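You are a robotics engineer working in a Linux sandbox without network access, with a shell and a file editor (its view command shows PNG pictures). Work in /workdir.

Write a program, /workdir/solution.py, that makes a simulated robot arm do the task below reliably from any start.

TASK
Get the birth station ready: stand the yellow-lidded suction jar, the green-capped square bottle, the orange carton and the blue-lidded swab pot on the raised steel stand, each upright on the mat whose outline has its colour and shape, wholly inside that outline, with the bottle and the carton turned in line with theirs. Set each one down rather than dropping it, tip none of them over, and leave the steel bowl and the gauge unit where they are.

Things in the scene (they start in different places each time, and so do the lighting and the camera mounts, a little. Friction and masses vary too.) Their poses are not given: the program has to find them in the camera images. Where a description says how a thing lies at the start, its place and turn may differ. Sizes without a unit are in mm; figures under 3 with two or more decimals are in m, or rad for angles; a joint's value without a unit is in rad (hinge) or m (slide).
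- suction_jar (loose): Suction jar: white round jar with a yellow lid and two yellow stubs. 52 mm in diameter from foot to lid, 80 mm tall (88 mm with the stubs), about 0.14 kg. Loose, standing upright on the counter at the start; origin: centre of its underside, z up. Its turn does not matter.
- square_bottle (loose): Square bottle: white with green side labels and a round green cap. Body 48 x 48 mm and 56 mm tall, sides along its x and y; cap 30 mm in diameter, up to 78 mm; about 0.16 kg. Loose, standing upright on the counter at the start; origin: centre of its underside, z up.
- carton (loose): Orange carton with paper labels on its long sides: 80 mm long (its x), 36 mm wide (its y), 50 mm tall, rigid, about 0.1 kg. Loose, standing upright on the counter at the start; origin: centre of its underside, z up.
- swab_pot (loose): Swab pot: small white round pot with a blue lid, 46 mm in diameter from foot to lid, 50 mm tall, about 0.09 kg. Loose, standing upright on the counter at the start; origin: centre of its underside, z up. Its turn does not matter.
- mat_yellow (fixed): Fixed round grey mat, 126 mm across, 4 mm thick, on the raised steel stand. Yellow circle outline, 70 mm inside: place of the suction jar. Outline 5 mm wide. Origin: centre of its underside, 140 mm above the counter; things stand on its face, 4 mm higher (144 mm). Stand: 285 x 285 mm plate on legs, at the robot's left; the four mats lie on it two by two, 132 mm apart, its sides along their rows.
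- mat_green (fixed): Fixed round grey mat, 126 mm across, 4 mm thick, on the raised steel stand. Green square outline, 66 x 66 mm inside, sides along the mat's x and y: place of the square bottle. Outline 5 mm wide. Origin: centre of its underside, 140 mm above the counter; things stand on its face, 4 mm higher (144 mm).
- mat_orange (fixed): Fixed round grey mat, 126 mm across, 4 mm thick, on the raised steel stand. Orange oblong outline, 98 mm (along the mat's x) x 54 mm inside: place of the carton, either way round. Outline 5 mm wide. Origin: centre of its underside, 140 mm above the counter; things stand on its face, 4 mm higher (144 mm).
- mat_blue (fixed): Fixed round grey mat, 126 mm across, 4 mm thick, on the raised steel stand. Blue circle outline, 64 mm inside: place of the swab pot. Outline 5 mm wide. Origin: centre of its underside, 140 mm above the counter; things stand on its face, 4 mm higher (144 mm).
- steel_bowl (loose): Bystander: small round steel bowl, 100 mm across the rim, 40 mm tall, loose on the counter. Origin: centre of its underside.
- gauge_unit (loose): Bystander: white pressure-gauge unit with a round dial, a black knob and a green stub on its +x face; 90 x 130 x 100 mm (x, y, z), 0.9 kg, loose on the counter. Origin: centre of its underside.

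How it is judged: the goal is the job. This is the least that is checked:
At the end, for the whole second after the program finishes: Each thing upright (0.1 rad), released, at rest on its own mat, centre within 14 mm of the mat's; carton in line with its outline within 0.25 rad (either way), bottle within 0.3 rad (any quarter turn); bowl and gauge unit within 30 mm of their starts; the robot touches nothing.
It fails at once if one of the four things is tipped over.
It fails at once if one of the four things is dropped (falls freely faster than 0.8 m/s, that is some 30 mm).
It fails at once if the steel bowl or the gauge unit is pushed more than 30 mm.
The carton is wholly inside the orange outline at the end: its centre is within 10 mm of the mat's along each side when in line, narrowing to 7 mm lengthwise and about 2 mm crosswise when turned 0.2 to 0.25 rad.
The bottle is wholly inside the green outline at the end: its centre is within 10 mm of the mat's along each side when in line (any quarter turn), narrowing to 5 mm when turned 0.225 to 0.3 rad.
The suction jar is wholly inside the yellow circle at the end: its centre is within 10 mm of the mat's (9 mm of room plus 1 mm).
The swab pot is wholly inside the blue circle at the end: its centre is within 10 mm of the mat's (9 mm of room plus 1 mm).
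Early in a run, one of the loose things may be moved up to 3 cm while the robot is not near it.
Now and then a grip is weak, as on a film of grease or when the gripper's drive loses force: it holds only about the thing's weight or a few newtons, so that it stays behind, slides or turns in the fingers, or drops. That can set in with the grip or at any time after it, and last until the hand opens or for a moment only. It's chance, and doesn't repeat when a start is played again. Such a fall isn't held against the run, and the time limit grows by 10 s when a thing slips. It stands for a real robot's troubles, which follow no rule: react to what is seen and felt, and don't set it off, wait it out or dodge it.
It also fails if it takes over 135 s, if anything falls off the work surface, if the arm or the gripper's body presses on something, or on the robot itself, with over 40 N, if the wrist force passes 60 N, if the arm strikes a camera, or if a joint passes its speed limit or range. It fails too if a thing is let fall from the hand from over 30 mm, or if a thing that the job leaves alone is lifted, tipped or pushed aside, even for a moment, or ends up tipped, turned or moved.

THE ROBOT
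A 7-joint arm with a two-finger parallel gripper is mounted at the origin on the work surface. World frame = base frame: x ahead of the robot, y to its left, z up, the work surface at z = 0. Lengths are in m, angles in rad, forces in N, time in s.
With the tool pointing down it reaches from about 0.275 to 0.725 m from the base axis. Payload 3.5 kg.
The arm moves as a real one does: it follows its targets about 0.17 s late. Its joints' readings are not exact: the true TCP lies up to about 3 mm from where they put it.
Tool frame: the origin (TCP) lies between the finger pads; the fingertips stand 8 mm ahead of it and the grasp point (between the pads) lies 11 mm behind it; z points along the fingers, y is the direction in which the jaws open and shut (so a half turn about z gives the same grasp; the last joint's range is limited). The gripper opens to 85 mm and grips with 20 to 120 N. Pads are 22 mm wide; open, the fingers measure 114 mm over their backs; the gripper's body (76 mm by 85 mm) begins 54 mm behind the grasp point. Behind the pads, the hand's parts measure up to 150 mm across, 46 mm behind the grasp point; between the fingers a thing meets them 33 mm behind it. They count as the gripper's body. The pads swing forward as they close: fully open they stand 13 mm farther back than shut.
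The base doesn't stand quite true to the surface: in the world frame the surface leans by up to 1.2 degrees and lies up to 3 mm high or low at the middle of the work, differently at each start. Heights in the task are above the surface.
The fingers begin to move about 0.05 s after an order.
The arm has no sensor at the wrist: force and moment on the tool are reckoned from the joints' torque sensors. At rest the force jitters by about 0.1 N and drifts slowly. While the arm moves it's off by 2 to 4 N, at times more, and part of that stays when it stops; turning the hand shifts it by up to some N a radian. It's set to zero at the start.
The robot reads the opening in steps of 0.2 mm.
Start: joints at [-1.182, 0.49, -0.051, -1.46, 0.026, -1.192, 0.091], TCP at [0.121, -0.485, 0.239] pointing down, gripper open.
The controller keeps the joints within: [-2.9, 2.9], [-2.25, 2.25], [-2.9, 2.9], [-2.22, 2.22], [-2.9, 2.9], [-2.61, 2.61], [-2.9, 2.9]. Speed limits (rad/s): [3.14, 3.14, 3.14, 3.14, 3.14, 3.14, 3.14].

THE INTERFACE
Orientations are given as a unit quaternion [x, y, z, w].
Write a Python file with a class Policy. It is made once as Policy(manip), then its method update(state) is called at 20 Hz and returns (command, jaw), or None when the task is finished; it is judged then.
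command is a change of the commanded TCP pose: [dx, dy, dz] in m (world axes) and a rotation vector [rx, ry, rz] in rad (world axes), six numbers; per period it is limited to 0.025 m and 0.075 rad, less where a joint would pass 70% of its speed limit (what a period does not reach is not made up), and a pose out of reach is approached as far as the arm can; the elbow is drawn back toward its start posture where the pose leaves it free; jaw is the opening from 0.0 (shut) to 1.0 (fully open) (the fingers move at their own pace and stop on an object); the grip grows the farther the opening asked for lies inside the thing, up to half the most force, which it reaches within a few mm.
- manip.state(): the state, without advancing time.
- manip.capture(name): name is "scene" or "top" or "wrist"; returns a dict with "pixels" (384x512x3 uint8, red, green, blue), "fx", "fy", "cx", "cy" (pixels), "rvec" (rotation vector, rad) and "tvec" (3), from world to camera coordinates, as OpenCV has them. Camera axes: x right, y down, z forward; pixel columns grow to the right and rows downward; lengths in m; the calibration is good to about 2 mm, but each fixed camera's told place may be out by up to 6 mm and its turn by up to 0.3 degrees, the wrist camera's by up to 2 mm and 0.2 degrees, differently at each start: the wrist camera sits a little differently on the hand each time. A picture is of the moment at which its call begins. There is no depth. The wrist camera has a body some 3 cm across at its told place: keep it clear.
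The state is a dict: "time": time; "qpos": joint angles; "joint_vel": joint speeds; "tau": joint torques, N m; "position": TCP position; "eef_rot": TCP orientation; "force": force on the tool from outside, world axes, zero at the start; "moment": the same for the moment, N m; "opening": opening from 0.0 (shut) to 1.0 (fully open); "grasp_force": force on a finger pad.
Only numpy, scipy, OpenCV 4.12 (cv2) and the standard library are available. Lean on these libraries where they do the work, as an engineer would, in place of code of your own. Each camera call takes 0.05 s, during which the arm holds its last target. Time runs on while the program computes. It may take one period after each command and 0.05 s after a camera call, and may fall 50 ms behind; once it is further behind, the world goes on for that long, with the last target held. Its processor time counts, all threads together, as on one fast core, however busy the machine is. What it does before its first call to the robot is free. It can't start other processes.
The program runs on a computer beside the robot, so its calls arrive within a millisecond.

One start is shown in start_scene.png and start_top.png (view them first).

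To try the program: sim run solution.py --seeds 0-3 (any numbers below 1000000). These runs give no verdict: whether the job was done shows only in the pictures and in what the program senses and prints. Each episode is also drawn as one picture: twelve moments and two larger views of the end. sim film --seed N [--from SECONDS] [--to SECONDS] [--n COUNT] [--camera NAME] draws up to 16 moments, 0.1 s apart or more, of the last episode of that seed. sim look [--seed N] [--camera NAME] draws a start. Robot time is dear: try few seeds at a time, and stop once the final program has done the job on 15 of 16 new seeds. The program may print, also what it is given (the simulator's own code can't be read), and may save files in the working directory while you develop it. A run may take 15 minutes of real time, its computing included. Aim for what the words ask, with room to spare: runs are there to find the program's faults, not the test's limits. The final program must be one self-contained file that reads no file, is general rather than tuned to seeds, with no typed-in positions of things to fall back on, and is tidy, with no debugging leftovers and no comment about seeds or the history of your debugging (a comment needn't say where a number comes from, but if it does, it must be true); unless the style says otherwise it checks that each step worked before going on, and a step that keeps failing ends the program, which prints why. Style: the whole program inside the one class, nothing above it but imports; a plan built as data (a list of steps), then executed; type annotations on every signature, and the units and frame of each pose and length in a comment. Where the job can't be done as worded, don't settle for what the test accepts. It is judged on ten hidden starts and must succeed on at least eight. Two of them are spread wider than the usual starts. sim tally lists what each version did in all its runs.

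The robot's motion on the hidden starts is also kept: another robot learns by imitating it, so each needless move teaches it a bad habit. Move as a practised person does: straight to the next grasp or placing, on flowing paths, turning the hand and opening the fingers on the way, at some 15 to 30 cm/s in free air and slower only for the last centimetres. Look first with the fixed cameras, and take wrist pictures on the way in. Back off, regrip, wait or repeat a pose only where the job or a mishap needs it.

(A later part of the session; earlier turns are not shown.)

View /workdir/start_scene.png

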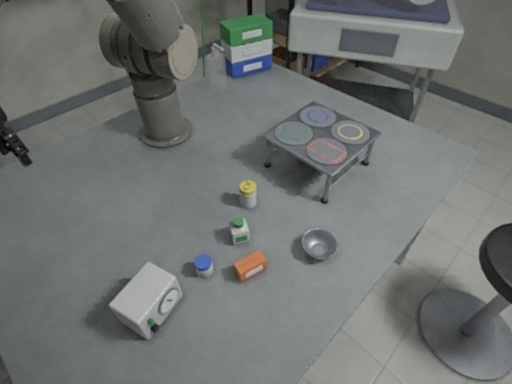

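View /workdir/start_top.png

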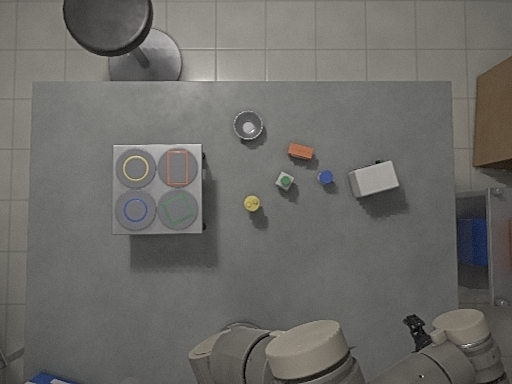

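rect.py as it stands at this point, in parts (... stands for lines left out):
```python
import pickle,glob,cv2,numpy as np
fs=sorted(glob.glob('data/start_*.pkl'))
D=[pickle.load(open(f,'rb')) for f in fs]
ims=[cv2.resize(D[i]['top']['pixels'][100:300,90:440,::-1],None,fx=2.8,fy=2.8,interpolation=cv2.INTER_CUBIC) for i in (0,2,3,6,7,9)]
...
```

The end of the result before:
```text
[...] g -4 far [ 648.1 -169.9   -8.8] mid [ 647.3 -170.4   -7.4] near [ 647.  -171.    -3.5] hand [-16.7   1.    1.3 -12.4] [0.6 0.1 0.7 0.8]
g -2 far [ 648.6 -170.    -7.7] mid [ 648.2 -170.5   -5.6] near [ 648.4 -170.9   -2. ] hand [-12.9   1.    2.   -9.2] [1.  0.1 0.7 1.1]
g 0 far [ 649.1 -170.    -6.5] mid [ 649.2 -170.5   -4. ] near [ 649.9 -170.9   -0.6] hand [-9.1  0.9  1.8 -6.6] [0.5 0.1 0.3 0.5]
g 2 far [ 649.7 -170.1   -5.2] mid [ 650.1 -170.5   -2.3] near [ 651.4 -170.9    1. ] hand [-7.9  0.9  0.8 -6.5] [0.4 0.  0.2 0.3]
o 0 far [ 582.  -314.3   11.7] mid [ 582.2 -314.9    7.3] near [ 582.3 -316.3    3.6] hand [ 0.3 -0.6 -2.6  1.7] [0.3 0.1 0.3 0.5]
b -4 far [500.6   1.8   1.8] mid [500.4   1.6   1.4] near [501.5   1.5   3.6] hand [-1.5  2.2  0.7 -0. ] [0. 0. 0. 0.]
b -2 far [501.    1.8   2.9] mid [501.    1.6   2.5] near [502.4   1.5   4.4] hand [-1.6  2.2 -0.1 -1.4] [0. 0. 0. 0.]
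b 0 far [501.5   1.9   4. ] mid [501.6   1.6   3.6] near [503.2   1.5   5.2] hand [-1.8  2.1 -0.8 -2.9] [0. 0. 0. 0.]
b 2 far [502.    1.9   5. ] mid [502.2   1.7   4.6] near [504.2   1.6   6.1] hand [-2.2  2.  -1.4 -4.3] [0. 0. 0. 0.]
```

```bash
cd /workdir; cat > solution.py <<'E'
from __future__ import annotations

from dataclasses import dataclass, field
from itertools import product
from typing import Any, Callable, Iterable, Iterator, NamedTuple

import cv2
import numpy as np
from scipy.interpolate import BSpline
from scipy.ndimage import gaussian_filter
from scipy.optimize import least_squares
from scipy.signal import fftconvolve
from scipy.spatial.transform import Rotation


class Policy:
    """Stands the jar, the bottle, the carton and the pot on their mats.

    The top camera gives the layout, the wrist camera corrects it on the way to each grasp and
    placing, and grasps and paths are chosen for their room to everything else.

    Lengths are in m, angles in rad, forces in N, times in s. A "pose" is a 4x4 matrix from a
    body's frame to the world frame unless its comment says otherwise. A "hand" is a pose of the
    TCP in the world frame written as (x, y, z, yaw, pitch, roll); it points straight down when
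    pitch and roll are zero.
    """

    # ------------------------------------------------------------------ data types

    class Failed(Exception):
        """A step did not work; the message says why."""

    class Replan(Exception):
        """What was seen or felt on the way calls for another path."""

    class Prism(NamedTuple):
        """A box or a cylinder along the z axis of its body's frame (m)."""
        half_x: float
        half_y: float
        bottom: float
        top: float
        round: bool = False

        @property
        def symmetry(self) -> float:
            """The least turn about z (rad) that leaves it looking the same; 0 for any turn."""
            return 0.0 if self.round else np.pi / 2 if self.half_x == self.half_y else np.pi

        def turns(self) -> np.ndarray:
            """Turns about z (rad) that leave it looking the same."""
            return np.arange(0, 2 * np.pi - 0.01, self.symmetry or np.pi / 12)

        def rim(self, count: int) -> tuple[np.ndarray, np.ndarray]:
            """Points round the cross-section (m, body frame) and the angles of their normals."""
            if self.round:
                angle = np.arange(count) * 2 * np.pi / count
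                return self.half_x * np.c_[np.cos(angle), np.sin(angle)], angle
            side, part = np.divmod(np.arange(count) * 4 / count, 1)
            unit = (1 + 1j * (2 * part - 1)) * 1j ** side
            return np.c_[unit.real * self.half_x, unit.imag * self.half_y], side * np.pi / 2

        def corners(self) -> np.ndarray:
            """Points whose convex hull is the prism (m, body frame)."""
            rim = self.rim(24 if self.round else 4)[0]
            return np.vstack([np.c_[rim, np.full(len(rim), z)] for z in (self.bottom, self.top)])

        def rim_distance(self, x: np.ndarray, y: np.ndarray) -> np.ndarray:
            """Signed distance (m) of points in the body frame from the cross-section's edge."""
            if self.round:
                return np.sqrt(x * x + y * y) - self.half_x
            return self._combine(np.abs(x) - self.half_x, np.abs(y) - self.half_y)

        def distance(self, x: np.ndarray, y: np.ndarray, z: np.ndarray) -> np.ndarray:
            """Signed distance (m) of points in the body frame from the surface."""
            return self._combine(self.rim_distance(x, y), np.maximum(self.bottom - z, z - self.top))

        @staticmethod
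        def _combine(a: np.ndarray, b: np.ndarray) -> np.ndarray:
            outside = np.sqrt(np.maximum(a, 0) ** 2 + np.maximum(b, 0) ** 2)
            return outside + np.minimum(np.maximum(a, b), 0)

    @dataclass(eq=False)
    class Thing:
        name: str
        hues: tuple[float, float]       # degrees: the colour of its mark and of its outline
        body: Policy.Prism              # the part that is gripped
        mark: Policy.Prism              # the coloured part
        outline: Policy.Prism           # centre line of its outline, in the mat's frame
        height: float                   # m, over all
        grip_height: float              # m above its underside, for the grasp point
        pose: np.ndarray = field(default_factory=lambda: np.eye(4))     # centre of its underside
        mat: np.ndarray = field(default_factory=lambda: np.eye(4))      # centre of the mat's face
        from_top: np.ndarray | None = None      # m, world frame: where the top camera last put it
        offset: np.ndarray | None = None        # m, world axes: the wrist camera's fix less from_top
        sightings: list = field(default_factory=list)       # (view, edge pixels) of its mark
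        mat_sightings: list = field(default_factory=list)   # (view, pixels) of its outline
        placed: bool = False
        failures: int = 0

    class Grasp(NamedTuple):
        held: np.ndarray    # pose of the thing in the tool frame (m)
        width: float        # m, of the thing between the pads
        opening: float      # m, of the fingers on the way in and out
        cost: float

    class Step(NamedTuple):
        action: Callable[[Policy.Thing], Iterator[None]]    # yields once per control period
        thing: Policy.Thing

    class View:
        """One picture, its calibration and its colours."""

        def __init__(self, shot: dict[str, Any]) -> None:
            self.lens = np.array([[shot["fx"], 0, shot["cx"]], [0, shot["fy"], shot["cy"]], [0, 0, 1]])
            turn = cv2.Rodrigues(np.asarray(shot["rvec"], float))[0]
            self.matrix = self.lens @ np.c_[turn, shot["tvec"]]     # world frame (m) to pixels
            self.pose = np.eye(4)
            self.pose[:3] = np.c_[turn.T, -turn.T @ shot["tvec"]]
            pixels = cv2.GaussianBlur(shot["pixels"].astype(np.float32), (0, 0), 0.7)
            lit = pixels[::8, ::8].reshape(-1, 3) + 1
            lit = lit[lit.mean(1) >= np.median(lit.mean(1))]
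            white = np.median(lit / lit.mean(1, keepdims=True), axis=0)
            balanced = cv2.transform(pixels, np.diag(1 / white))
            self.hue, saturation, self.value = cv2.split(cv2.cvtColor(balanced, cv2.COLOR_RGB2HSV))
            self.chroma = saturation * self.value

        def colour(self, hues: tuple[float, float]) -> np.ndarray:
            """How strongly each pixel shows a colour (grey levels)."""
            return self.chroma * ((self.hue > hues[0]) & (self.hue < hues[1]))

        def mask(self, hues: tuple[float, float]) -> np.ndarray:
            """The pixels of a colour, without the fringe where it bleeds into its surroundings."""
            colour = self.colour(hues)
            fringe = 0.3 * cv2.dilate(colour, np.ones((7, 7), np.uint8))
            return (colour > np.maximum(fringe, 4 + 0.04 * self.value)).astype(np.uint8)

        def shade(self) -> np.ndarray:
            """Brightness on a scale on which a like contrast is a like step, in light or shadow."""
            return 60 * cv2.log(self.value + 10)

        def project(self, points: np.ndarray, pose: np.ndarray) -> np.ndarray:
            """Pixels of points (m) given in the frame of a pose."""
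            matrix = self.matrix @ pose
            image = points @ matrix[:, :3].T + matrix[:, 3]
            return image[:, :2] / np.maximum(image[:, 2:], 1e-3)

        def cast(self, pixels: np.ndarray, height: float) -> np.ndarray:
            """Where the rays of pixels meet the level plane at a height (m, world frame)."""
            rays = np.c_[pixels, np.ones(len(pixels))] @ np.linalg.inv(self.matrix[:, :3]).T
            eye = self.pose[:3, 3]
            return eye + rays * (height - eye[2]) / rays[:, 2:]

    # ------------------------------------------------------------------ constants

    MAT_HEIGHT = 0.144                      # m, the mats' faces above the counter
    MAT_SPACING = 0.132                     # m
    PLATE = Prism(0.1425, 0.1425, -0.016, -0.002)       # stand frame: origin level with the mats
    TRESTLE = Prism(0.016, 0.1425, -MAT_HEIGHT, -0.004)     # two legs and the rail between them
    TRESTLE_X = 0.128                       # m, stand frame, to either side
    GAUGE = Prism(0.045, 0.065, 0.0, 0.1)
    GAUGE_FITTINGS = Prism(0.02, 0.055, 0.01, 0.09)     # dial, knob and stub, about the +x face
    BOWL = Prism(0.05, 0.05, 0.0, 0.04, True)
    COUNTER = Prism(2.0, 2.0, -1.0, 0.0)
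    SEARCH_CENTRE = (0.52, 0.0, 0.0)        # m, world frame: the area in front of the arm
    SEARCH_SPAN = (0.35, 0.68)              # m, to either side in x and y

    STROKE = 0.085                          # m, the fingers' full opening
    GRASP_POINT = 0.011                     # m behind the TCP
    SHOULDER = np.array([0.0, 0.0, 0.345])  # m, world frame
    WRIST = 0.353                           # m behind the TCP
    REACH = (0.345, 0.745)                  # m, least and most from shoulder to wrist
    TWIST = 2.4                             # rad, most yaw of the hand from the arm's direction
    LAGS = 0.11 - 0.095 * np.log(np.linspace(0.05, 0.95, 10))   # s: a delay, then a first-order lag

    SPEED = 0.28                            # m/s in free air
    TURN_SPEED = 1.0                        # rad/s
    SPEED_UP, SLOW_DOWN, CORNERING = 0.8, 0.5, 1.2      # m/s^2
    TOUCH_SPEED = 0.016                     # m/s while feeling for the surface
    HOVER = 0.006                           # m above and below the surface where that is done
    TOUCH_FORCE, KNOCK_FORCE, FIRM_GRIP = 5.0, 16.0, 30.0       # N
    DARK = 42                               # grey level below which a grey pixel is the black hand
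    TRIES = 4                               # for each thing

    # ------------------------------------------------------------------ interface

    def __init__(self, manip: Any) -> None:
        cv2.setNumThreads(1)
        self.manip = manip
        prism = self.Prism
        self.things = [
            self.Thing("suction jar", (36, 72), prism(0.026, 0.026, 0, 0.08, True),
                       prism(0.0258, 0.0258, 0.064, 0.08, True), prism(0.0375, 0.0375, 0, 0, True),
                       0.088, 0.061),
            self.Thing("square bottle", (90, 175), prism(0.024, 0.024, 0, 0.056),
                       prism(0.0146, 0.0146, 0.063, 0.078, True), prism(0.0355, 0.0355, 0, 0),
                       0.078, 0.048),
            self.Thing("carton", (0, 32), prism(0.04, 0.018, 0, 0.05),
                       prism(0.04, 0.018, 0, 0.05), prism(0.0515, 0.0295, 0, 0),
                       0.05, 0.028),
            self.Thing("swab pot", (200, 255), prism(0.023, 0.023, 0, 0.05, True),
                       prism(0.0228, 0.0228, 0.038, 0.05, True), prism(0.0345, 0.0345, 0, 0, True),
                       0.05, 0.028),
        ]
        self.stand, self.gauge, self.bowl, self.counter = (np.eye(4) for _ in range(4))     # poses
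        self.offset = np.zeros(3)           # m, world axes: what the top camera's places need added
        self.state: dict[str, Any] = {}
        self.forces: list[np.ndarray] = []  # N, world axes, of the last few periods
        self.sent: list[tuple[float, np.ndarray]] = []      # (time, commanded hand)
        self.target = np.zeros(6)           # hand to command next
        self.goal = np.zeros(6)             # hand at which the move under way should end
        self.jaw = self.STROKE              # m, opening to command
        self.grasp = self.Grasp(np.eye(4), 0.0, self.STROKE, 0.0)
        self.path = np.zeros((0, 6))        # hands, planned for the next move
        self.program = self._run()

    def update(self, state: dict[str, Any]) -> tuple[np.ndarray, float] | None:
        self.state = state
        self.forces = self.forces[-7:] + [np.asarray(state["force"])]
        try:
            next(self.program)
        except StopIteration:
            return None
        return self._command(), self.jaw / self.STROKE

    # ------------------------------------------------------------------ the plan

    def _run(self) -> Iterator[None]:
        """Looks, builds the plan and executes it, mending it when a step fails."""
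        try:
            self._survey()
            self.target = self._hand(self._tool())
            self.sent = [(-np.inf, self.target.copy())]
            order = self._order(self.things)
            plan = [step for thing in order for step in self._steps(thing)]
            plan.append(self.Step(self._withdraw, order[-1]))
            while plan:
                action, thing = plan.pop(0)
                try:
                    yield from action(thing)
                except self.Failed as failure:
                    thing.failures += 1
                    print(f"{self.state['time']:.1f} s, {thing.name}: {failure}")
                    if thing.failures >= self.TRIES:
                        raise self.Failed(f"the {thing.name} failed {self.TRIES} times") from failure
                    others = [step for step in plan[:-1] if step.thing is not thing]
                    plan = [self.Step(self._find, thing), *self._steps(thing), *others, plan[-1]]
            print("All four things stand on their mats.")
        except self.Failed as failure:
            print(f"Stopped: {failure}")

    def _steps(self, thing: Thing) -> list[Step]:
        actions = (self._reach, self._grip, self._carry, self._release, self._inspect)
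        return [self.Step(action, thing) for action in actions]

    def _order(self, things: list[Thing]) -> list[Thing]:
        """The order of work: near and easily gripped things first, and far mats before near ones."""
        order, hand = [], self.target
        while len(order) < len(things):
            def effort(thing: Policy.Thing) -> float:
                try:
                    grasp = self._choose_grasp(thing, hand, order, tight=False)
                except self.Failed:
                    return 1e6
                way = 0.0 if order else np.linalg.norm(thing.pose[:2, 3] - hand[:2])
                return grasp.cost + 3 * way - np.linalg.norm(thing.mat[:2, 3] - middle)

            left = [thing for thing in things if thing not in order]
            middle = np.mean([thing.pose[:2, 3] for thing in things], axis=0)
            order.append(min(left, key=effort) if left[1:] else left[0])
            hand = np.r_[order[-1].mat[:3, 3], np.zeros(3)]
        return order

    # ------------------------------------------------------------------ the steps

    def _reach(self, thing: Thing) -> Iterator[None]:
        """Brings the open fingers round the thing, correcting the aim with wrist pictures."""
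        def look(left: float) -> None:
            if left > 0.035:
                self._watch_counter(thing)
                self.goal = self._hand(thing.pose @ np.linalg.inv(self.grasp.held))
                if left > 0.06 and self._room_at(self.goal, thing) < min(room - 0.004, 0.01):
                    raise self.Replan
            if left < 0.06 and not thing.sightings:
                raise self.Failed("it is not where it was seen")

        def open_when_clear(gone: float) -> None:
            if gone > 0.06 or self.grasp.opening < self.jaw and gone > 0.04 or not released:
                self.jaw = self.grasp.opening

        released = self.jaw < self.STROKE
        thing.sightings = []
        for _ in range(self.TRIES):
            self.grasp = self._choose_grasp(thing, self.target)
            self.goal = self._hand(thing.pose @ np.linalg.inv(self.grasp.held))
            room = self._room_at(self.goal, thing)
            spheres = self._hand_spheres(max(self.grasp.opening, self.jaw if released else 0))
            path = self._route(self.goal, spheres, self._obstacles(), 0.0, 0.04)
            try:
                yield from self._follow(path, 0.0, look, open_when_clear)
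                self.jaw = self.grasp.opening
                yield from self._arrive(0.004)
                return
            except self.Replan:
                continue
        raise self.Failed("it keeps turning up somewhere else")

    def _grip(self, thing: Thing) -> Iterator[None]:
        """Closes the fingers, plans the carry meanwhile, and checks width and force."""
        self.jaw = self.grasp.width - 0.012
        yield
        self._plan_carry(thing, self._choose_place(thing, self.grasp, self.target)[0])
        firm, deadline = 0, self.state["time"] + 0.9
        while firm < 2:
            if self.state["time"] > deadline:
                raise self.Failed("the fingers get no firm hold")
            yield
            firm = firm + 1 if self.state["grasp_force"] > self.FIRM_GRIP else 0
        if abs(self._opening() - self.grasp.width) > 0.006:
            raise self.Failed(f"the fingers closed to {1000 * self._opening():.0f} mm")

    def _carry(self, thing: Thing) -> Iterator[None]:
        """Carries the thing to its mat and lowers it until it stands, watching the hold."""
        def look(left: float) -> None:
            nonlocal slipping
            view = self._look("wrist")
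            if self._watch_load(thing, view, baseline):
                slipping = "it slides in the fingers"
            if self.place is not None and not retreating and left < 0.4:
                self._watch_mat(thing, view)
                self.place = thing.mat @ turn
            self.goal = self._hand(self._raised(self.place) @ np.linalg.inv(self.grasp.held))

        def feel(gone: float) -> None:
            nonlocal slipping
            if self._opening() < self.grasp.width - 0.007:
                raise self.Failed("it slipped out of the fingers")
            if self.state["grasp_force"] < self.FIRM_GRIP:
                slipping = "the grip went weak"
            if slipping and not retreating and not self._over_stand(self.target):
                raise self.Replan

        baseline: list[np.ndarray] = []
        slipping, retreating = "", False
        start, turn = thing.pose.copy(), np.linalg.inv(thing.mat) @ self.place
        try:
            yield from self._follow(self.path, self.TOUCH_SPEED, look, feel)
        except self.Replan:
            retreating = True
            self._plan_carry(thing, self._nearest_rest(thing, start), 0.0)
            yield from self._follow(self.path, self.TOUCH_SPEED, look, feel)
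        yield from self._touch_down(feel)
        thing.pose = self.place
        if retreating:
            raise self.Failed(f"{slipping}, so it was put down")

    def _release(self, thing: Thing) -> Iterator[None]:
        """Opens the fingers; meanwhile the top camera checks what is left on the counter."""
        self.jaw = self.grasp.opening
        yield
        self._resurvey(thing)
        deadline = self.state["time"] + 1.0
        while self._opening() < self.jaw - 0.003:
            if self.state["time"] > deadline:
                raise self.Failed("the fingers do not open")
            yield

    def _inspect(self, thing: Thing) -> Iterator[None]:
        """Checks in a wrist picture that the released thing stands well inside its outline."""
        view = self._look("wrist")
        thing.sightings = []
        if not self._watch_thing(thing, view, 0.02, 0.002):
            raise self.Failed("it is not seen upright on its mat")
        rim = np.c_[thing.body.rim(16)[0], np.zeros(16), np.ones(16)]
        x, y = (np.linalg.inv(thing.mat) @ thing.pose @ rim.T)[:2]
        spare = -thing.outline.rim_distance(x, y).max() - 0.0025      # m, to the outline's inner edge
        if spare < 0.002:
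            raise self.Failed(f"it stands {1000 * spare:.1f} mm inside its outline")
        thing.placed = True
        print(f"{self.state['time']:.1f} s, {thing.name}: on its mat with {1000 * spare:.1f} mm to spare")
        yield from ()

    def _withdraw(self, thing: Thing) -> Iterator[None]:
        """Draws the open hand back along the fingers, clear of the last thing."""
        self.goal = self.target - np.r_[0.075 * self._frames(self.target)[:3, 2], np.zeros(3)]
        yield from self._follow(np.linspace(self.target, self.goal, 30), 0.0)
        yield from self._arrive(0.005)

    def _find(self, thing: Thing) -> Iterator[None]:
        """After a mishap: lets go, and finds the thing again."""
        self.jaw = self.grasp.opening
        for _ in range(8):
            yield
        thing.sightings = []
        if self._watch_thing(thing, self._look("wrist"), 0.03):
            return
        raise self.Failed("it cannot be found")

    # ------------------------------------------------------------------ moving

    def _tool(self) -> np.ndarray:
        """The pose of the tool as the joints have it now."""
        state = self.manip.state()
        pose = self._pose(state["position"])
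        pose[:3, :3] = Rotation.from_quat(state["eef_rot"]).as_matrix()
        return pose

    def _opening(self) -> float:
        """The fingers' opening (m)."""
        return self.state["opening"] * self.STROKE

    def _command(self) -> np.ndarray:
        """The change of commanded pose toward the target (m and rad, world axes).

        What the controller fails to make is lost, so the record of the commanded pose is drawn
        toward where the arm's motion shows it to be.
        """
        now = self.manip.state()["time"]
        times, hands = map(np.array, zip(*self.sent))
        error = self._hand(self._tool()) - hands[np.searchsorted(times, now - self.LAGS) - 1].mean(0)
        doubt = np.repeat([0.005, 0.03], 3)         # m and rad, of the lag model in fast motion
        slow = np.abs(hands[-1] - hands[-min(6, len(hands))]) < 2 * doubt
        hands = hands + 0.5 * (error - error.clip(-doubt, doubt)) + 0.04 * error * slow.all()
        change = self.target - hands[-1]
        change /= max(1.0, np.linalg.norm(change[:3]) / 0.0245, np.linalg.norm(change[3:]) / 0.072)
        self.sent = [(-np.inf, hands[-16:][0]), *zip(times[-15:], hands[-15:]), (now, hands[-1] + change)]
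        before, after = self._frames(np.array([hands[-1], hands[-1] + change]))[:, :3, :3]
        return np.r_[change[:3], Rotation.from_matrix(after @ before.T).as_rotvec()]

    def _timing(self, path: np.ndarray, end_speed: float) -> np.ndarray:
        """The time (s) at which each hand of a path is due, within the limits of speed."""
        moves = np.diff(path, axis=0)
        length = np.linalg.norm(moves[:, :3], axis=1) + 1e-6
        heading = moves[:, :3] / length[:, None]
        bend = np.r_[np.linalg.norm(np.diff(heading, axis=0), axis=1), 0] / length + 1e-6
        turn = np.linalg.norm(moves[:, 3:], axis=1) / length + 1e-6
        limit = np.minimum(np.sqrt(self.CORNERING / bend), self.TURN_SPEED / turn).clip(0, self.SPEED)
        speed = np.r_[0.0, np.minimum(limit[1:], limit[:-1]), end_speed]
        for i, step in enumerate(length):
            speed[i + 1] = min(speed[i + 1], np.sqrt(speed[i] ** 2 + 2 * self.SPEED_UP * step))
        for i, step in reversed(list(enumerate(length))):
            speed[i] = min(speed[i], np.sqrt(speed[i + 1] ** 2 + 2 * self.SLOW_DOWN * step))
        return np.r_[0.0, np.cumsum(2 * length / (speed[1:] + speed[:-1]))]

    def _follow(self, path: np.ndarray, end_speed: float, look: Callable[[float], None] | None = None,
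                feel: Callable[[float], None] | None = None) -> Iterator[None]:
        """Moves along a path of hands, bending its end over to self.goal as that is corrected.

        look gets the way left (m) every third period; feel gets the way gone (m) every period.
        """
        times = self._timing(path, end_speed)
        way = np.r_[0.0, np.cumsum(np.linalg.norm(np.diff(path[:, :3], axis=0), axis=1))]
        clock, gone, period, bend = 0.0, 0.0, 0, np.zeros(6)
        last = self.manip.state()["time"] - 0.05
        while clock < times[-1] or np.abs(self.goal - self.target).max() > 0.002:
            yield from self._heed_knock()
            if feel:
                feel(gone)
            if look and period % 3 == 1:
                look(way[-1] - gone)
            now = self.manip.state()["time"]
            lapse, last, period = min(now - last, 0.1), now, period + 1
            owed = self.goal - path[-1] - bend
            bend += owed * lapse / 0.18
            off_aim = way[-1] - gone < 0.07 and np.linalg.norm(owed[:2]) > 0.005
            clock += lapse * (0.3 if off_aim else 1.0)
            gone = np.interp(clock, times, way)
            hand = np.array([np.interp(clock, times, column) for column in path.T])
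            self.target = hand + bend * min(1.0, clock / (0.6 * times[-1]))
            yield

    def _heed_knock(self) -> Iterator[None]:
        """Goes back to where the hand just was, and fails, if it has run into something."""
        if np.linalg.norm(self.forces[-1] - np.median(self.forces, axis=0)) > self.KNOCK_FORCE \
                and self.manip.state()["time"] > self.quiet_until:
            self.target = self.sent[max(0, len(self.sent) - 8)][1]
            for _ in range(8):
                yield
            raise self.Failed("the hand ran into something")

    quiet_until = 0.0

    def _arrive(self, tolerance: float) -> Iterator[None]:
        """Waits for the lagging arm to come within a tolerance (m) of the goal."""
        self.target = self.goal
        for _ in range(30):
            if np.linalg.norm(self.state["position"] - self.goal[:3]) < tolerance:
                return
            yield from self._heed_knock()
            yield
        raise self.Failed("the arm does not get there")

    def _touch_down(self, feel: Callable[[float], None]) -> Iterator[None]:
        """Lowers the held thing until the surface takes it, then takes the pressure off."""
        floor = self.goal[2] - 2 * self.HOVER       # m, world frame, for the TCP
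        while self.state["position"][2] > floor:
            if self.forces[-1][2] - np.median(self.forces, axis=0)[2] > self.TOUCH_FORCE:
                break
            if self.target[2] < floor - 0.01:
                raise self.Failed("the arm does not go down")
            feel(np.inf)
            self.target = self.target - (0, 0, 0.05 * self.TOUCH_SPEED, 0, 0, 0)
            yield
        self.target[2] = self.state["position"][2]

    # ------------------------------------------------------------------ planning

    def _hand_spheres(self, opening: float) -> np.ndarray:
        """Spheres (x, y, z, radius; m, tool frame) that fill the hand at an opening (m)."""
        pad = opening / 2
        tip = np.sqrt(0.0575 ** 2 - (pad - 0.0055) ** 2) - 0.0492       # the pads swing on an arc
        knuckle = (pad + 0.0257, tip - 0.051)
        bars = [  # x, (y, z) of either end, radius, count; each is mirrored in x and in y
            (0.005, (pad + 0.007, tip - 0.006), (pad + 0.007, tip - 0.032), 0.007, 3),      # finger
            (0.007, (pad + 0.016, tip - 0.043), knuckle, 0.0075, 2),
            (0.007, (pad / 2 + 0.0435, -0.07), (0.061, -0.093), 0.009, 2),      # outer link
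            (0.013, (pad + 0.006, tip - 0.047), (pad / 2 + 0.012, -0.07), 0.007, 2),    # inner link
            (0.024, (0.028, -0.077), (0.028, -0.077), 0.012, 1),                # palm
            (0.013, (0.0175, -0.09), (0.0175, -0.16), 0.025, 5),                # body
        ]
        spheres = [(side_x * x, side_y * y, z, radius) for x, one, other, radius, count in bars
                   for y, z in np.linspace(one, other, count) for side_x, side_y in product((-1, 1), repeat=2)]
        spheres += [(0.073, -0.003, -0.136, 0.024), (0.05, 0.0, -0.15, 0.02)]   # camera and its mount
        spheres += [(0.0, 0.0, z, 0.05) for z in (-0.2, -0.235, -0.27)]         # the arm's last link
        return np.array(spheres)

    def _load_spheres(self, thing: Thing, held: np.ndarray) -> np.ndarray:
        """Spheres (x, y, z, radius; m, tool frame) along the edges of the thing as it is held."""
        radius, body = 0.005, thing.body
        rim = body._replace(half_x=body.half_x - radius, half_y=body.half_y - radius).rim(8)[0]
        points = np.vstack([np.c_[rim, np.full(8, z)] for z in (radius, body.top - radius)])
        return np.c_[points @ held[:3, :3].T + held[:3, 3], np.full(len(points), radius)]

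    def _obstacles(self, without: Iterable[Thing] = ()) -> list[tuple[Prism, np.ndarray]]:
        """Everything to keep clear of, as prisms with their poses."""
        solids = [(self.COUNTER, self.counter), (self.PLATE, self.stand), (self.BOWL, self.bowl),
                  (self.GAUGE, self.gauge),
                  (self.GAUGE_FITTINGS, self.gauge @ self._pose((self.GAUGE.half_x, 0, 0)))]
        solids += [(self.TRESTLE, self.stand @ self._pose((side * self.TRESTLE_X, 0, 0))) for side in (-1, 1)]
        for thing in self.things:
            if thing not in without:
                solids.append((thing.body, thing.pose))
                if thing.height > thing.body.top:
                    solids.append((self.Prism(0.018, 0.018, thing.body.top, thing.height, True), thing.pose))
        return solids

    def _room(self, tools: np.ndarray, spheres: np.ndarray,
              obstacles: list[tuple[Prism, np.ndarray]]) -> np.ndarray:
        """The gap (m) from the spheres, at each tool pose, to each obstacle (last axis)."""
        centres = np.c_[spheres[:, :3], np.ones(len(spheres))].T.astype(np.float32)
        radii = spheres[:, 3].astype(np.float32)
        gaps = []
        for prism, pose in obstacles:
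            local = np.moveaxis(np.linalg.inv(pose)[:3] @ tools, -2, 0).astype(np.float32)
            x, y, z = (local.reshape(-1, 4) @ centres).reshape(*local.shape[:-1], -1)
            gaps.append((prism.distance(x, y, z) - radii).min(-1))
        return np.stack(gaps, axis=-1)

    def _strain(self, tools: np.ndarray) -> np.ndarray:
        """A cost for tool poses near or past the ends of the arm's reach or of its last joint."""
        span = np.linalg.norm(tools[..., :3, 3] - self.WRIST * tools[..., :3, 2] - self.SHOULDER, axis=-1)
        spare = np.minimum(span - self.REACH[0], self.REACH[1] - span)      # m
        twist = np.abs(self._wrap(np.arctan2(tools[..., 1, 0], tools[..., 0, 0])
                                  - np.arctan2(tools[..., 1, 3], tools[..., 0, 3])))
        return self._squeeze(spare) + 0.1 * twist ** 2 + 1e3 * (twist > self.TWIST)

    @staticmethod
    def _squeeze(gap: np.ndarray) -> np.ndarray:
        """A cost for a gap (m): none above 20 mm, 1 at 10 mm, steep below 6 mm."""
        return (np.maximum(0.02 - gap, 0) / 0.01) ** 2 + (np.maximum(0.006 - gap, 0) / 0.0015) ** 2

    def _way_in(self, tools: np.ndarray) -> np.ndarray:
        """Each tool pose, and poses behind it along the fingers (a new axis before the matrices)."""
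        return tools[..., None, :, :] @ np.array([self._pose((0, 0, -back)) for back in (0, 0.025, 0.05, 0.08)])

    def _room_at(self, hand: np.ndarray, thing: Thing) -> float:
        """The least gap (m) of the open hand to anything above the counter on its way in to a grasp."""
        return float(self._room(self._way_in(self._frames(hand)), self._hand_spheres(self.grasp.opening),
                                self._obstacles([thing])[1:]).min())

    def _choose_grasp(self, thing: Thing, hand: np.ndarray, gone: Iterable[Thing] = (),
                      tight: bool = True) -> Grasp:
        """The plainest grasp, coming from a hand, that has room both here and at the mat.

        Leaning, shallow and off-centre grasps are tried only if plain ones are cramped, and only
        if tight is set. Things in gone are taken to have been cleared away.
        """
        body, width = thing.body, 2 * thing.body.half_y
        obstacles = self._obstacles([thing, *gone])
        slides = (0.0, -0.015, 0.015) if body.half_x > body.half_y else (0.0,)
        styles = np.array(list(product(0.2 * np.arange(-4, 5), (0.0, -0.12, 0.12, -0.24, 0.24),
                                       (0.0, 0.01), slides, (0.013, 0.007))))
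        pitch, roll, rise, slide, gap = styles.T
        oddness = (2 * np.abs(pitch) + 0.3 * (pitch != 0) + 20 * np.abs(roll) + 100 * rise
                   + 40 * np.abs(slide) + 0.7 * (gap < 0.01))
        ranked = np.argsort(oddness) if tight else np.flatnonzero(oddness < 0.75)
        turns = np.array([self._pose((0, 0, 0), turn) for turn in body.turns()])
        best = self.Grasp(np.eye(4), width, self.STROKE, np.inf)
        for i in ranked:
            if oddness[i] + 0.5 > best.cost:
                break
            height = thing.grip_height + rise[i] + 0.012 * abs(np.sin(pitch[i]))
            grip = self._frames(np.array([slide[i], 0, height, 0, pitch[i], roll[i]]))
            grip = grip @ self._pose((0, 0, self.GRASP_POINT))      # the tool in the thing's frame
            tools = thing.pose @ turns @ grip
            yaws = np.array([self._hand(tool)[3] for tool in tools])
            costs = oddness[i] + self._strain(tools) + 0.2 * np.abs(yaws - hand[3])
            usable = np.flatnonzero((costs < best.cost) & (tools[:, 2, 2] < -0.6))
            if not usable.size:
                continue
            opening = min(width + 2 * gap[i], self.STROKE)
            ways = self._way_in(tools[usable])
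            gaps = self._room(ways, self._hand_spheres(opening), obstacles).min(1)
            lifted = self._room(ways[:, 1:], self._load_spheres(thing, np.linalg.inv(grip)), obstacles).min(1)
            costs = costs[usable] + self._squeeze(gaps).sum(1) + self._squeeze(lifted + 0.008).sum(1)
            costs[gaps.min(1) < 0] = np.inf
            for j in np.argsort(costs)[:3]:
                if costs[j] < best.cost:
                    grasp = self.Grasp(np.linalg.inv(turns[usable[j]] @ grip), width, opening, 0.0)
                    cost = costs[j] + self._choose_place(thing, grasp, self._hand(tools[usable[j]]))[1]
                    if cost < best.cost:
                        best = grasp._replace(cost=cost)
        if best.cost > 100:
            raise self.Failed("there is no room for the hand round it")
        return best

    def _choose_place(self, thing: Thing, grasp: Grasp, hand: np.ndarray) -> tuple[np.ndarray, float]:
        """The thing's pose on its mat that suits a grasp, coming from a hand, and its cost."""
        places = thing.mat @ np.array([self._pose((0, 0, 0), turn) for turn in thing.body.turns()])
        tools = places @ np.linalg.inv(grasp.held)
        others = [(other.body, other.pose) for other in self.things if other.placed and other is not thing]
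        gaps = self._room(tools, self._hand_spheres(grasp.opening),
                          [(self.PLATE, self.stand @ self._pose((0, 0, -0.008))), *others])
        yaws = np.array([self._hand(tool)[3] for tool in tools])
        costs = (self._squeeze(gaps).sum(1) + self._strain(self._raised(tools, 0.04))
                 + 0.2 * np.abs(yaws - hand[3]))
        return places[np.argmin(costs)], float(costs.min())

    def _plan_carry(self, thing: Thing, place: np.ndarray, lift: float = 0.015) -> None:
        """Plans the path of the held thing, first straight up by lift (m), to just above a pose."""
        self.place = place
        self.goal = self._hand(self._raised(place) @ np.linalg.inv(self.grasp.held))
        spheres = np.vstack([self._hand_spheres(self.grasp.width), self._load_spheres(thing, self.grasp.held)])
        self.path = self._route(self.goal, spheres, self._obstacles([thing]), lift, 0.012)

    def _nearest_rest(self, thing: Thing, start: np.ndarray) -> np.ndarray:
        """A free pose on the counter for the held thing: right below it, or else its start pose."""
        pose = self._frames(self.target) @ self.grasp.held
        below = self._pose((*pose[:2, 3], self.counter[2, 3]), self._yaw(pose))
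        spheres = np.vstack([self._hand_spheres(self.grasp.opening), self._load_spheres(thing, self.grasp.held)])
        gaps = self._room(self._way_in(below @ np.linalg.inv(self.grasp.held)), spheres,
                          self._obstacles([thing])[1:])
        return below if gaps.min() > 0.015 else start

    def _route(self, goal: np.ndarray, spheres: np.ndarray, obstacles: list[tuple[Prism, np.ndarray]],
               leave: float, enter: float) -> np.ndarray:
        """A short smooth arch of hands from the target to a goal that keeps the spheres clear.

        It leaves and enters along the fingers for at least the given lengths (m).
        """
        start, up = self.target, np.array([0.0, 0.0, 1.0])
        out, back = -self._frames(np.array([start, goal]))[:, :3, 2]
        first = start[:3] + out * (leave + 0.15 * np.linalg.norm(out[:2]))
        final = goal[:3] + back * (enter + 0.15 * np.linalg.norm(back[:2]))
        knots = np.r_[0, 0, np.linspace(0, 1, 5), 1, 1]

        def arch(rise: float, drop: float, count: int) -> np.ndarray:
            corners = [start[:3], first, first + rise * up, final + drop * up, final, goal[:3]]
            points = BSpline(knots, np.array(corners), 2)(np.linspace(0, 1, 200))
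            way = np.r_[0, np.cumsum(np.linalg.norm(np.diff(points, axis=0), axis=1) + 1e-9)]
            even = np.linspace(0, way[-1], count)
            begin, end = min(0.3 * way[-1], leave + 0.3 * rise), max(0.7 * way[-1], way[-1] - enter - 0.03)
            share = ((even - begin) / (end - begin)).clip(0, 1)
            share = 0.5 * (share + share * share * (3 - 2 * share))
            return np.c_[np.array([np.interp(even, way, column) for column in points.T]).T,
                         start[3:] + share[:, None] * (goal - start)[3:]]

        def judge(heights: tuple[float, float]) -> tuple[float, float]:
            if heights not in judged:
                path = arch(*heights, 32)
                tools = self._frames(path)
                gaps = self._room(tools, spheres, obstacles)
                length = np.linalg.norm(np.diff(path[:, :3], axis=0), axis=1).sum()
                risk = (self._squeeze(gaps) + 0.5 * (np.maximum(0.04 - gaps, 0) / 0.02) ** 2).sum(1)
                worst = (gaps - np.minimum(gaps[[0, -1]].min(0), 0)).min()
                judged[heights] = length * (1 + (risk + self._strain(tools).clip(0, 5)).mean()), worst
            return judged[heights]

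        judged: dict[tuple[float, float], tuple[float, float]] = {}
        heights = (0.03, 0.06, 0.09, 0.12, 0.16, 0.2, 0.25, 0.3)        # m
        rises = heights if leave else (0.0, *heights)
        rise, drop = 0.0, min(heights, key=lambda height: abs(final[2] + height - 0.3))
        for _ in range(2):
            rise = min(rises, key=lambda height: judge((height, drop)))
            drop = min(heights, key=lambda height: judge((rise, height)))
        if judge((rise, drop))[1] < -0.002:
            raise self.Failed("there is no free path")
        return arch(rise, drop, 120)

    # ------------------------------------------------------------------ keeping track of the scene

    def _look(self, camera: str) -> View:
        return self.View(self.manip.capture(camera))

    def _survey(self) -> None:
        """Finds the mats, the stand, the things and the bystanders in the top camera's picture."""
        view = self._look("top")
        centre = np.array(self.SEARCH_CENTRE)
        for thing in self.things:
            thing.mat, _ = self._search(view, view.colour(thing.hues), thing.outline,
                                        centre + (0, 0, self.MAT_HEIGHT), self.SEARCH_SPAN,
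                                        lambda x, y: np.hypot(x, y) < 0.85)
            pixels = self._outline_pixels(view, thing, 0.015)
            if len(pixels) < 30:
                raise self.Failed(f"the outline for the {thing.name} is not seen")
            thing.mat = self._fit_outline(thing, [(view, pixels)], 0.0)
        places = np.array([thing.mat[:3, 3] for thing in self.things])
        spokes = (places - places.mean(0)) @ (1, 1j, 0)
        if np.abs(np.abs(spokes) - self.MAT_SPACING / np.sqrt(2)).max() > 0.01:
            raise self.Failed("the four outlines are not seen two by two")
        self.stand = self._pose(places.mean(0), np.angle(-np.sum(spokes ** 4)) / 4)

        beside = lambda margin: lambda x, y: (self._from_stand(x, y) > margin) & (np.hypot(x, y) < 0.95)
        self.gauge, _ = self._search(view, view.shade(), self.GAUGE, centre, self.SEARCH_SPAN, beside(0.04))
        self.gauge = self._face_gauge(view)
        self.bowl, _ = self._search(view, view.shade(), self.BOWL, centre, self.SEARCH_SPAN, beside(0.0))
        for thing in self.things:
            pose, match = self._spot(view, thing, centre, self.SEARCH_SPAN, beside(-0.02))
            if match < 0.15:
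                raise self.Failed(f"the {thing.name} is not seen")
            thing.pose, thing.from_top = pose, pose[:3, 3].copy()

    def _face_gauge(self, view: View) -> np.ndarray:
        """The gauge's pose with x toward its fittings: the side that looks darker and greener."""
        def fittings(pose: np.ndarray) -> float:
            points = np.array(list(product(np.linspace(0.05, 0.065, 4), np.linspace(-0.055, 0.055, 23),
                                           (0.02, 0.04, 0.06))))
            pixels = view.project(points, pose).astype(np.float32)[None]
            return float(cv2.remap(view.colour(self.things[1].hues), pixels, None, cv2.INTER_LINEAR).max())

        return max(self.gauge, self.gauge @ self._pose((0, 0, 0), np.pi), key=fittings)

    def _resurvey(self, held: Thing) -> None:
        """Updates whatever has moved on the counter, where the top camera sees it plainly."""
        waiting = [thing for thing in self.things if not thing.placed and thing is not held]
        if not waiting:
            return
        view = self._look("top")
        for thing in waiting:
            pose, match = self._spot(view, thing, thing.from_top, (0.04, 0.04))
            if match > 0.25 and np.linalg.norm(pose[:3, 3] - thing.from_top) > 0.006:
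                thing.from_top, thing.offset = pose[:3, 3].copy(), None
                thing.pose = self._pose(self.offset) @ pose
        for shape, pose in ((self.GAUGE, self.gauge), (self.BOWL, self.bowl)):
            yaws = self._yaw(pose) + (np.zeros(1) if shape.round else np.linspace(-0.2, 0.2, 5))
            found, match = self._scan(view, view.shade(), shape, pose[:3, 3] - self.offset,
                                      (0.04, 0.04), 0.003, yaws)
            found[:3, 3] += self.offset
            if match > (0.45 if shape.round else 0.65) and np.linalg.norm(found[:3, 3] - pose[:3, 3]) > 0.006:
                pose[:] = found

    def _watch_counter(self, thing: Thing) -> None:
        """Fixes the thing and its neighbours in a wrist picture, and with them the top camera's error."""
        view = self._look("wrist")
        if self._watch_thing(thing, view, 0.06) and not self._over_stand(thing.pose[:3, 3]):
            self.counter[2, 3] = self._lowest(thing)
        others = [other for other in self.things if other is not thing and not other.placed]
        if others:
            other = others[len(thing.sightings) % len(others)]
            other.sightings = other.sightings[-2:]
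            self._watch_thing(other, view, 0.05)
        offsets = [each.offset for each in self.things
                   if each.offset is not None and np.linalg.norm(each.offset[:2]) < 0.02]
        if offsets:
            shift = np.median(offsets, axis=0) - self.offset
            self.offset += shift
            for pose in (self.stand, self.gauge, self.bowl,
                         *(each.mat for each in self.things if not each.mat_sightings),
                         *(other.pose for other in others if other.offset is None)):
                pose[:3, 3] += shift

    def _watch_thing(self, thing: Thing, view: View, slack: float, rise: float = 0.008) -> bool:
        """Corrects a resting thing's pose from a wrist picture, if it is seen within slack (m).

        Its height may be off by rise (m).
        """
        edge = self._mark_edge(view, thing, thing.pose, slack)
        if edge is None or np.linalg.norm(view.pose[:3, 3] - thing.pose[:3, 3]) > 0.45:
            return False
        upright = thing.pose[2, 2] > 0.9
        play = (0.03, 0.03, rise, 0, 0, 0 if thing.mark.round and upright else 0.3)
        pose, share = self._fit_mark(thing, [(view, edge)], thing.pose, np.eye(3), (*play[:2], 0.002, *play[3:]))
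        if share < 0.6:
            return False
        moved = np.linalg.norm(pose[:2, 3] - thing.pose[:2, 3]) > 0.01
        kept = [] if moved else thing.sightings[::-2][:3][::-1]
        thing.sightings = ([] if moved else thing.sightings) + [(view, edge)]
        pose, _ = self._fit_mark(thing, [*kept, (view, edge)], pose, np.eye(3), play)
        if thing.mark.round and not thing.body.round and upright:
            found, match = self._scan(view, view.shade(), thing.body, pose[:3, 3], (0.003, 0.003), 0.0015,
                                      self._yaw(pose) + np.linspace(-0.3, 0.3, 21))
            if match > 0.4:
                pose[:3, :3] = found[:3, :3]
        thing.pose = pose
        if thing.from_top is not None:
            thing.offset = pose[:3, 3] - thing.from_top
        return True

    def _watch_load(self, thing: Thing, view: View, baseline: list[np.ndarray]) -> bool:
        """Follows the held thing in a wrist picture; true if it has shifted in the fingers.

        The first picture's fit is kept in baseline (tool frame), and later fits count only by
        how they differ from it, so that the fit's own bias drops out.
        """
        tool = view.pose @ self.mount
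        thing.pose, thing.from_top = tool @ self.grasp.held, None
        edge = self._mark_edge(view, thing, thing.pose, 0.035)
        if edge is None:
            return False
        fit = lambda pitch: self._fit_mark(thing, [(view, edge)], thing.pose, tool[:3, :3],
                                           (0.01, 0.003, 0.01, 0, pitch, 0 if thing.mark.round else 0.1))
        pose, share = fit(0.3)
        if share < 0.7:
            return False
        if not baseline:
            self.grasp = self.grasp._replace(held=np.linalg.inv(tool) @ fit(0.0)[0])
            baseline.append(np.linalg.inv(pose) @ tool @ self.grasp.held)
            return False
        held = np.linalg.inv(tool) @ pose @ baseline[0]
        change = np.linalg.inv(self.grasp.held) @ held
        top = np.array([0, 0, thing.mark.top, 1])
        if np.linalg.norm(change @ top - top) < 0.004 and change[2, 2] > np.cos(0.12):
            return False
        self.grasp = self.grasp._replace(held=held)
        return True

    def _watch_mat(self, thing: Thing, view: View) -> None:
        """Corrects the mat's pose from what a wrist picture shows of its outline."""
        pixels = self._outline_pixels(view, thing, 0.008 if thing.mat_sightings[1:] else 0.016)
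        if len(pixels) > 150 and view.pose[2, 3] - thing.mat[2, 3] > 0.17:
            thing.mat_sightings.append((view, pixels[np.linspace(0, len(pixels) - 1, 120).astype(int)]))
            thing.mat = self._fit_outline(thing, thing.mat_sightings[-8:], 0.006)

    # ------------------------------------------------------------------ reading pictures

    def _scan(self, view: View, image: np.ndarray, shape: Prism, centre: np.ndarray,
              span: Iterable[float], cell: float, yaws: np.ndarray,
              allowed: Callable[[np.ndarray, np.ndarray], np.ndarray] | None = None,
              ) -> tuple[np.ndarray, float]:
        """The upright pose at which the top rim of a shape lies best along the edges of an image.

        The origin is tried on a grid of the given cell within span (x, y) of centre (all m, world
        frame). Also returns the match, from 0 (no edges) to about 1 (sharp edges all round).
        """
        border = int(np.hypot(shape.half_x, 0 if shape.round else shape.half_y) / cell) + 3
        steps = np.round(np.asarray(span) / cell).astype(int)
        corner = centre[:2] - (steps + border) * cell
        plane = [[cell, 0, corner[0]], [0, cell, corner[1]], [0, 0, centre[2] + shape.top], [0, 0, 1]]
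        flat = cv2.warpPerspective(image, view.matrix @ plane, tuple(2 * (steps + border) + 1),
                                   flags=cv2.INTER_LINEAR | cv2.WARP_INVERSE_MAP,
                                   borderMode=cv2.BORDER_REPLICATE)
        pixel = np.linalg.norm(view.pose[:3, 3] - centre) / view.lens[0, 0]     # m
        gx, gy = (cv2.Sobel(flat, -1, *order, scale=pixel / cell / 8) for order in ((1, 0), (0, 1)))
        edges = (gx + 1j * gy) ** 2 / (gx * gx + gy * gy + 4)     # twice the angle: either polarity
        rim, normal = shape.rim(128)
        stencils = np.zeros((len(yaws), 2 * border + 1, 2 * border + 1), np.complex64)
        for stencil, yaw in zip(stencils, yaws):
            column, row = border - np.round(self._pose(centre, yaw)[:2, :2] @ rim.T / cell).astype(int)
            np.add.at(stencil, (row, column), np.exp(-2j * (normal + yaw)) / len(rim))
        blur = max(0.6, 0.6 * pixel / cell)
        stencils = gaussian_filter(stencils, (0, blur, blur))
        score = fftconvolve(edges[None], stencils, "valid", axes=(1, 2)).real
        x, y = np.meshgrid(*(c + cell * np.arange(-n, n + 1) for c, n in zip(centre, steps)))
        if allowed is not None:
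            score = score * allowed(x, y)
        turn, row, column = np.unravel_index(np.argmax(score), score.shape)
        return self._pose((x[row, column], y[row, column], centre[2]), yaws[turn]), float(score.max())

    def _search(self, view: View, image: np.ndarray, shape: Prism, centre: np.ndarray,
                span: Iterable[float],
                allowed: Callable[[np.ndarray, np.ndarray], np.ndarray] | None = None,
                ) -> tuple[np.ndarray, float]:
        """A coarse scan over every turn within span of centre (m, world frame), then a fine one."""
        coarse = np.arange(0, max(shape.symmetry, 0.01), np.pi / 12)
        pose, _ = self._scan(view, image, shape, centre, span, 0.005, coarse, allowed)
        fine = self._yaw(pose) + (np.zeros(1) if shape.round else np.linspace(-0.15, 0.15, 11))
        return self._scan(view, image, shape, pose[:3, 3], (0.006, 0.006), 0.0015, fine)

    def _spot(self, view: View, thing: Thing, centre: np.ndarray, span: Iterable[float],
              allowed: Callable[[np.ndarray, np.ndarray], np.ndarray] | None = None,
              ) -> tuple[np.ndarray, float]:
        """The pose of an upright thing within span of centre (m, world frame), and its match."""
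        pose, match = self._search(view, view.colour(thing.hues) / 4, thing.mark, centre, span, allowed)
        if thing.mark.round and not thing.body.round:
            pose[:3, :3] = self._search(view, view.shade(), thing.body, pose[:3, 3], (0, 0))[0][:3, :3]
        return pose, match

    def _mark_edge(self, view: View, thing: Thing, pose: np.ndarray, slack: float) -> np.ndarray | None:
        """Free edge pixels of the blob that is most like the thing's mark within slack (m) of pose."""
        expected = cv2.convexHull(view.project(thing.mark.corners(), pose).astype(np.float32))
        middle = expected.mean((0, 1))
        rows, columns = view.value.shape
        if not (0 < middle[0] < columns and 0 < middle[1] < rows):
            return None
        centre = pose @ (0, 0, thing.mark.top, 1)
        scale = view.lens[0, 0] / np.linalg.norm(centre - view.pose[:, 3])      # pixels per m
        width = 2 * int(0.004 * scale) + 3          # pixels: wider than an outline's line
        solid = cv2.morphologyEx(view.mask(thing.hues), cv2.MORPH_OPEN,
                                 cv2.getStructuringElement(cv2.MORPH_ELLIPSE, (width, width)))
        best, least = None, np.inf
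        for contour in cv2.findContours(solid, cv2.RETR_EXTERNAL, cv2.CHAIN_APPROX_NONE)[0]:
            share = cv2.contourArea(contour) / cv2.contourArea(expected)
            away = np.linalg.norm(contour.mean((0, 1)) - middle) / (scale * slack)
            if 0.35 < share < 2 and away < 1 and away + 2 * abs(np.log(share)) < least:
                best, least = contour[:, 0], away + 2 * abs(np.log(share))
        if best is None:
            return None
        fingers = (view.value < self.DARK) & (view.chroma < 10)
        hidden = cv2.dilate(fingers.astype(np.uint8), np.ones((9, 9), np.uint8),
                            borderType=cv2.BORDER_CONSTANT, borderValue=1)
        free = best[hidden[best[:, 1], best[:, 0]] == 0]
        if len(free) < 0.4 * len(best):
            return None
        return free[np.linspace(0, len(free) - 1, 60).astype(int)].astype(float)

    def _fit_mark(self, thing: Thing, sightings: list[tuple[View, np.ndarray]], pose: np.ndarray,
                  axes: np.ndarray, play: Iterable[float]) -> tuple[np.ndarray, float]:
        """Moves a pose until the mark's silhouette lies on the edge pixels seen.

        play is how far the pose may be off: three shifts (m) along the columns of axes (world
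        frame), then three turns (rad) about them. Also returns the share of the last picture's
        edge pixels that the silhouette explains.
        """
        play = np.asarray(play)
        corners = thing.mark.corners()
        pivot = (pose @ np.r_[corners.mean(0), 1])[:3]

        def moved(values: np.ndarray) -> np.ndarray:
            change = np.zeros(6)
            change[play > 0] = values[1:] * play[play > 0]
            motion = np.eye(4)
            motion[:3, :3] = cv2.Rodrigues(axes @ change[3:])[0]
            motion[:3, 3] = pivot + axes @ change[:3] - motion[:3, :3] @ pivot
            return motion @ pose

        def misses(view: Policy.View, pixels: np.ndarray, values: np.ndarray) -> np.ndarray:
            points = view.project(corners, moved(values))
            hull = points[cv2.convexHull(points.astype(np.float32), returnPoints=False)[:, 0]]
            normals = (np.roll(hull, -1, 0) - hull)[:, ::-1] * (1, -1)
            normals /= np.linalg.norm(normals, axis=1, keepdims=True) + 1e-9
            bleed = 0.5 * values[0]     # pixels by which the colour shows past the true edge
            return (pixels @ normals.T - (hull * normals).sum(1)).max(1) - bleed

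        def residuals(values: np.ndarray, soft: float) -> np.ndarray:
            errors = np.concatenate([misses(view, pixels, values) for view, pixels in sightings])
            return np.r_[0.5 * soft * np.arcsinh(errors / soft), values]

        values = np.zeros(1 + np.count_nonzero(play))
        for soft in (10.0, 0.7) if len(sightings) == 1 else (0.7,):
            values = least_squares(residuals, values, args=(soft,), method="lm", ftol=1e-3, max_nfev=60).x
        return moved(values), float(np.mean(np.abs(misses(*sightings[-1], values)) < 1.5))

    def _outline_pixels(self, view: View, thing: Thing, slack: float) -> np.ndarray:
        """Pixels of a mat's outline within slack (m) of where it is expected, the thing left out."""
        mask = view.mask(thing.hues)
        for part in (thing.body, thing.mark):
            hull = cv2.convexHull(view.project(part.corners(), thing.pose).clip(-5e3, 5e3).astype(np.int32))
            cv2.fillConvexPoly(mask, hull, 0)
            cv2.polylines(mask, [hull], True, 0, 17)
        pixels = np.argwhere(mask)[:, ::-1].astype(float)
        local = (view.cast(pixels, thing.mat[2, 3]) - thing.mat[:3, 3]) @ thing.mat[:3, :3]
        return pixels[np.abs(thing.outline.rim_distance(local[:, 0], local[:, 1])) < slack]

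    def _fit_outline(self, thing: Thing, sightings: list[tuple[View, np.ndarray]], rise: float) -> np.ndarray:
        """The mat's pose that puts its outline on the pixels seen; its height may be off by rise (m)."""
        play = np.array([0.006, 0.006, rise, 0.05])     # m (world axes) and rad
        start = np.r_[thing.mat[:3, 3], self._yaw(thing.mat)]
        focal = sightings[0][0].lens[0, 0]
        eyes = np.vstack([np.tile(view.pose[:3, 3], (len(pixels), 1)) for view, pixels in sightings])
        slopes = np.vstack([view.cast(pixels, view.pose[2, 3] - 1) for view, pixels in sightings]) - eyes

        def residuals(values: np.ndarray) -> np.ndarray:
            x, y, z, yaw = start + values * play
            drop = eyes[:, 2:] - z
            local = (eyes + slopes * drop - (x, y, z)) @ self._pose((x, y, z), yaw)[:3, :3]
            miss = thing.outline.rim_distance(local[:, 0], local[:, 1]) / drop[:, 0]
            return np.r_[np.arcsinh(miss * focal / 3), values]

        found = start + least_squares(residuals, np.zeros(4), method="lm", ftol=1e-4).x * play
        return self._pose(found[:3], found[3])

    # ------------------------------------------------------------------ geometry

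    @staticmethod
    def _pose(position: Iterable[float], yaw: float = 0.0) -> np.ndarray:
        """The upright pose at a position (m)."""
        pose = np.eye(4)
        pose[:2, :2] = [[np.cos(yaw), -np.sin(yaw)], [np.sin(yaw), np.cos(yaw)]]
        pose[:3, 3] = position
        return pose

    @staticmethod
    def _yaw(pose: np.ndarray) -> float:
        return float(np.arctan2(pose[1, 0], pose[0, 0]))

    @staticmethod
    def _wrap(angle: Any) -> Any:
        return (angle + np.pi) % (2 * np.pi) - np.pi

    @staticmethod
    def _frames(hands: np.ndarray) -> np.ndarray:
        """The tool pose of a hand, or of each of several."""
        poses = np.zeros((*hands.shape[:-1], 4, 4))
        poses[..., :3, :3] = Rotation.from_euler("ZYX", hands[..., 3:] + (0, 0, np.pi)).as_matrix()
        poses[..., :3, 3], poses[..., 3, 3] = hands[..., :3], 1
        return poses

    def _hand(self, tool: np.ndarray) -> np.ndarray:
        """The hand of a tool pose, its yaw within half a turn of the arm's direction."""
        bearing = np.arctan2(tool[1, 3], tool[0, 3])
        yaw = bearing + self._wrap(self._yaw(tool) - bearing)
        return np.r_[tool[:3, 3], yaw, -np.arcsin(tool[2, 0].clip(-1, 1)), np.arctan2(-tool[2, 1], -tool[2, 2])]

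    def _raised(self, pose: np.ndarray, height: float = HOVER) -> np.ndarray:
        """A pose, or several, moved up by a height (m)."""
        return self._pose((0, 0, height)) @ pose

    def _lowest(self, thing: Thing) -> float:
        """The height (m, world frame) of the thing's lowest point."""
        return float((thing.body.corners() @ thing.pose[2, :3]).min() + thing.pose[2, 3])

    def _from_stand(self, x: Any, y: Any) -> Any:
        """How far (m) places in the world frame lie outside the stand's plate, seen from above."""
        local = ((x - self.stand[0, 3]) + 1j * (y - self.stand[1, 3])) * np.exp(-1j * self._yaw(self.stand))
        return self.PLATE.rim_distance(local.real, local.imag)

    def _over_stand(self, place: np.ndarray) -> bool:
        """Whether a place (m, world frame) is above the stand's plate or about to be."""
        return bool(self._from_stand(place[0], place[1]) < 0.04 and place[2] > self.stand[2, 3] - 0.02)
E
python3 - <<'E'
s=open('/workdir/solution.py').read()
s=s.replace('''        return self.View(self.manip.capture(camera))
''','''        """Takes a picture; a wrist picture also renews where the camera sits on the tool."""
        tool = self._tool()
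        view = self.View(self.manip.capture(camera))
        if camera == "wrist":
            self.mount = np.linalg.inv(view.pose) @ tool
        return view
''')
open('/workdir/solution.py','w').write(s)
E
cat > t5.py <<'E'
import pickle,glob,cv2,numpy as np,time,sys
from solution import Policy
np.set_printoptions(precision=2,suppress=True,linewidth=200)
D=[pickle.load(open(f,'rb')) for f in sorted(glob.glob('data/start_*.pkl'))]
shots={i:d['top'] for i,d in enumerate(D)}
for s in range(100,220):
    m=dict(D[0]['top']); m['rvec']=np.mean([x['top']['rvec'] for x in D],0); m['tvec']=np.mean([x['top']['tvec'] for x in D],0); m['pixels']=cv2.imread(f'looks/top_{s}.png')[...,::-1].copy(); shots[s]=m
class M:
    def __init__(s,sh): s.sh=sh
    def capture(s,c): return s.sh
    def state(s): return D[0]['state']
for seed in ([int(a) for a in sys.argv[1:]] or shots):
    p=Policy(M(shots[seed])); t0=time.process_time(); o=f'{seed} '
    try:
        p._survey(); p.target=p._hand(p._tool()); t1=time.process_time(); order=p._order(p.things); t2=time.process_time(); o+=f'[{t1-t0:.2f} {t2-t1:.2f}] gy{np.degrees(p._yaw(p.gauge)):.0f} '
        for t in order:
            o+='| '+t.name[-3:]; t0=time.process_time(); p.grasp=g=p._choose_grasp(t,p.target); goal=p._hand(t.pose@np.linalg.inv(g.held)); t1=time.process_time()
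            o+=f' c{g.cost:.1f} r{p._room_at(goal,t)*1000:.0f}'+(f' P{goal[4]:.1f}' if abs(goal[4])>.01 else '')+(f' ROLL{goal[5]:.2f}' if abs(goal[5])>.01 else '')
            path=p._route(goal,p._hand_spheres(g.opening),p._obstacles(),0,.04); t2=time.process_time(); T=p._timing(path,0)[-1]
            r1=p._room(p._frames(path),p._hand_spheres(g.opening),p._obstacles([t])[1:]).min()
            p.target=goal; p._plan_carry(t,p._choose_place(t,g,goal)[0]); 
            sp=np.vstack([p._hand_spheres(g.width),p._load_spheres(t,g.held)]); r2=p._room(p._frames(p.path[:-10]),sp,p._obstacles([t])[1:]).min()
            o+=f' {r1*1000:.0f}/{r2*1000:.0f} {T:.1f}+{p._timing(p.path,.016)[-1]:.1f}s ({t1-t0:.2f} {t2-t1:.2f})'
            t.pose=p.place; t.placed=True; p.target=p.goal-(0,0,.006,0,0,0)
    except p.Failed as e: o+=f' FAIL {e}'
    print(o)
E
OMP_NUM_THREADS=1 python3 t5.py
```

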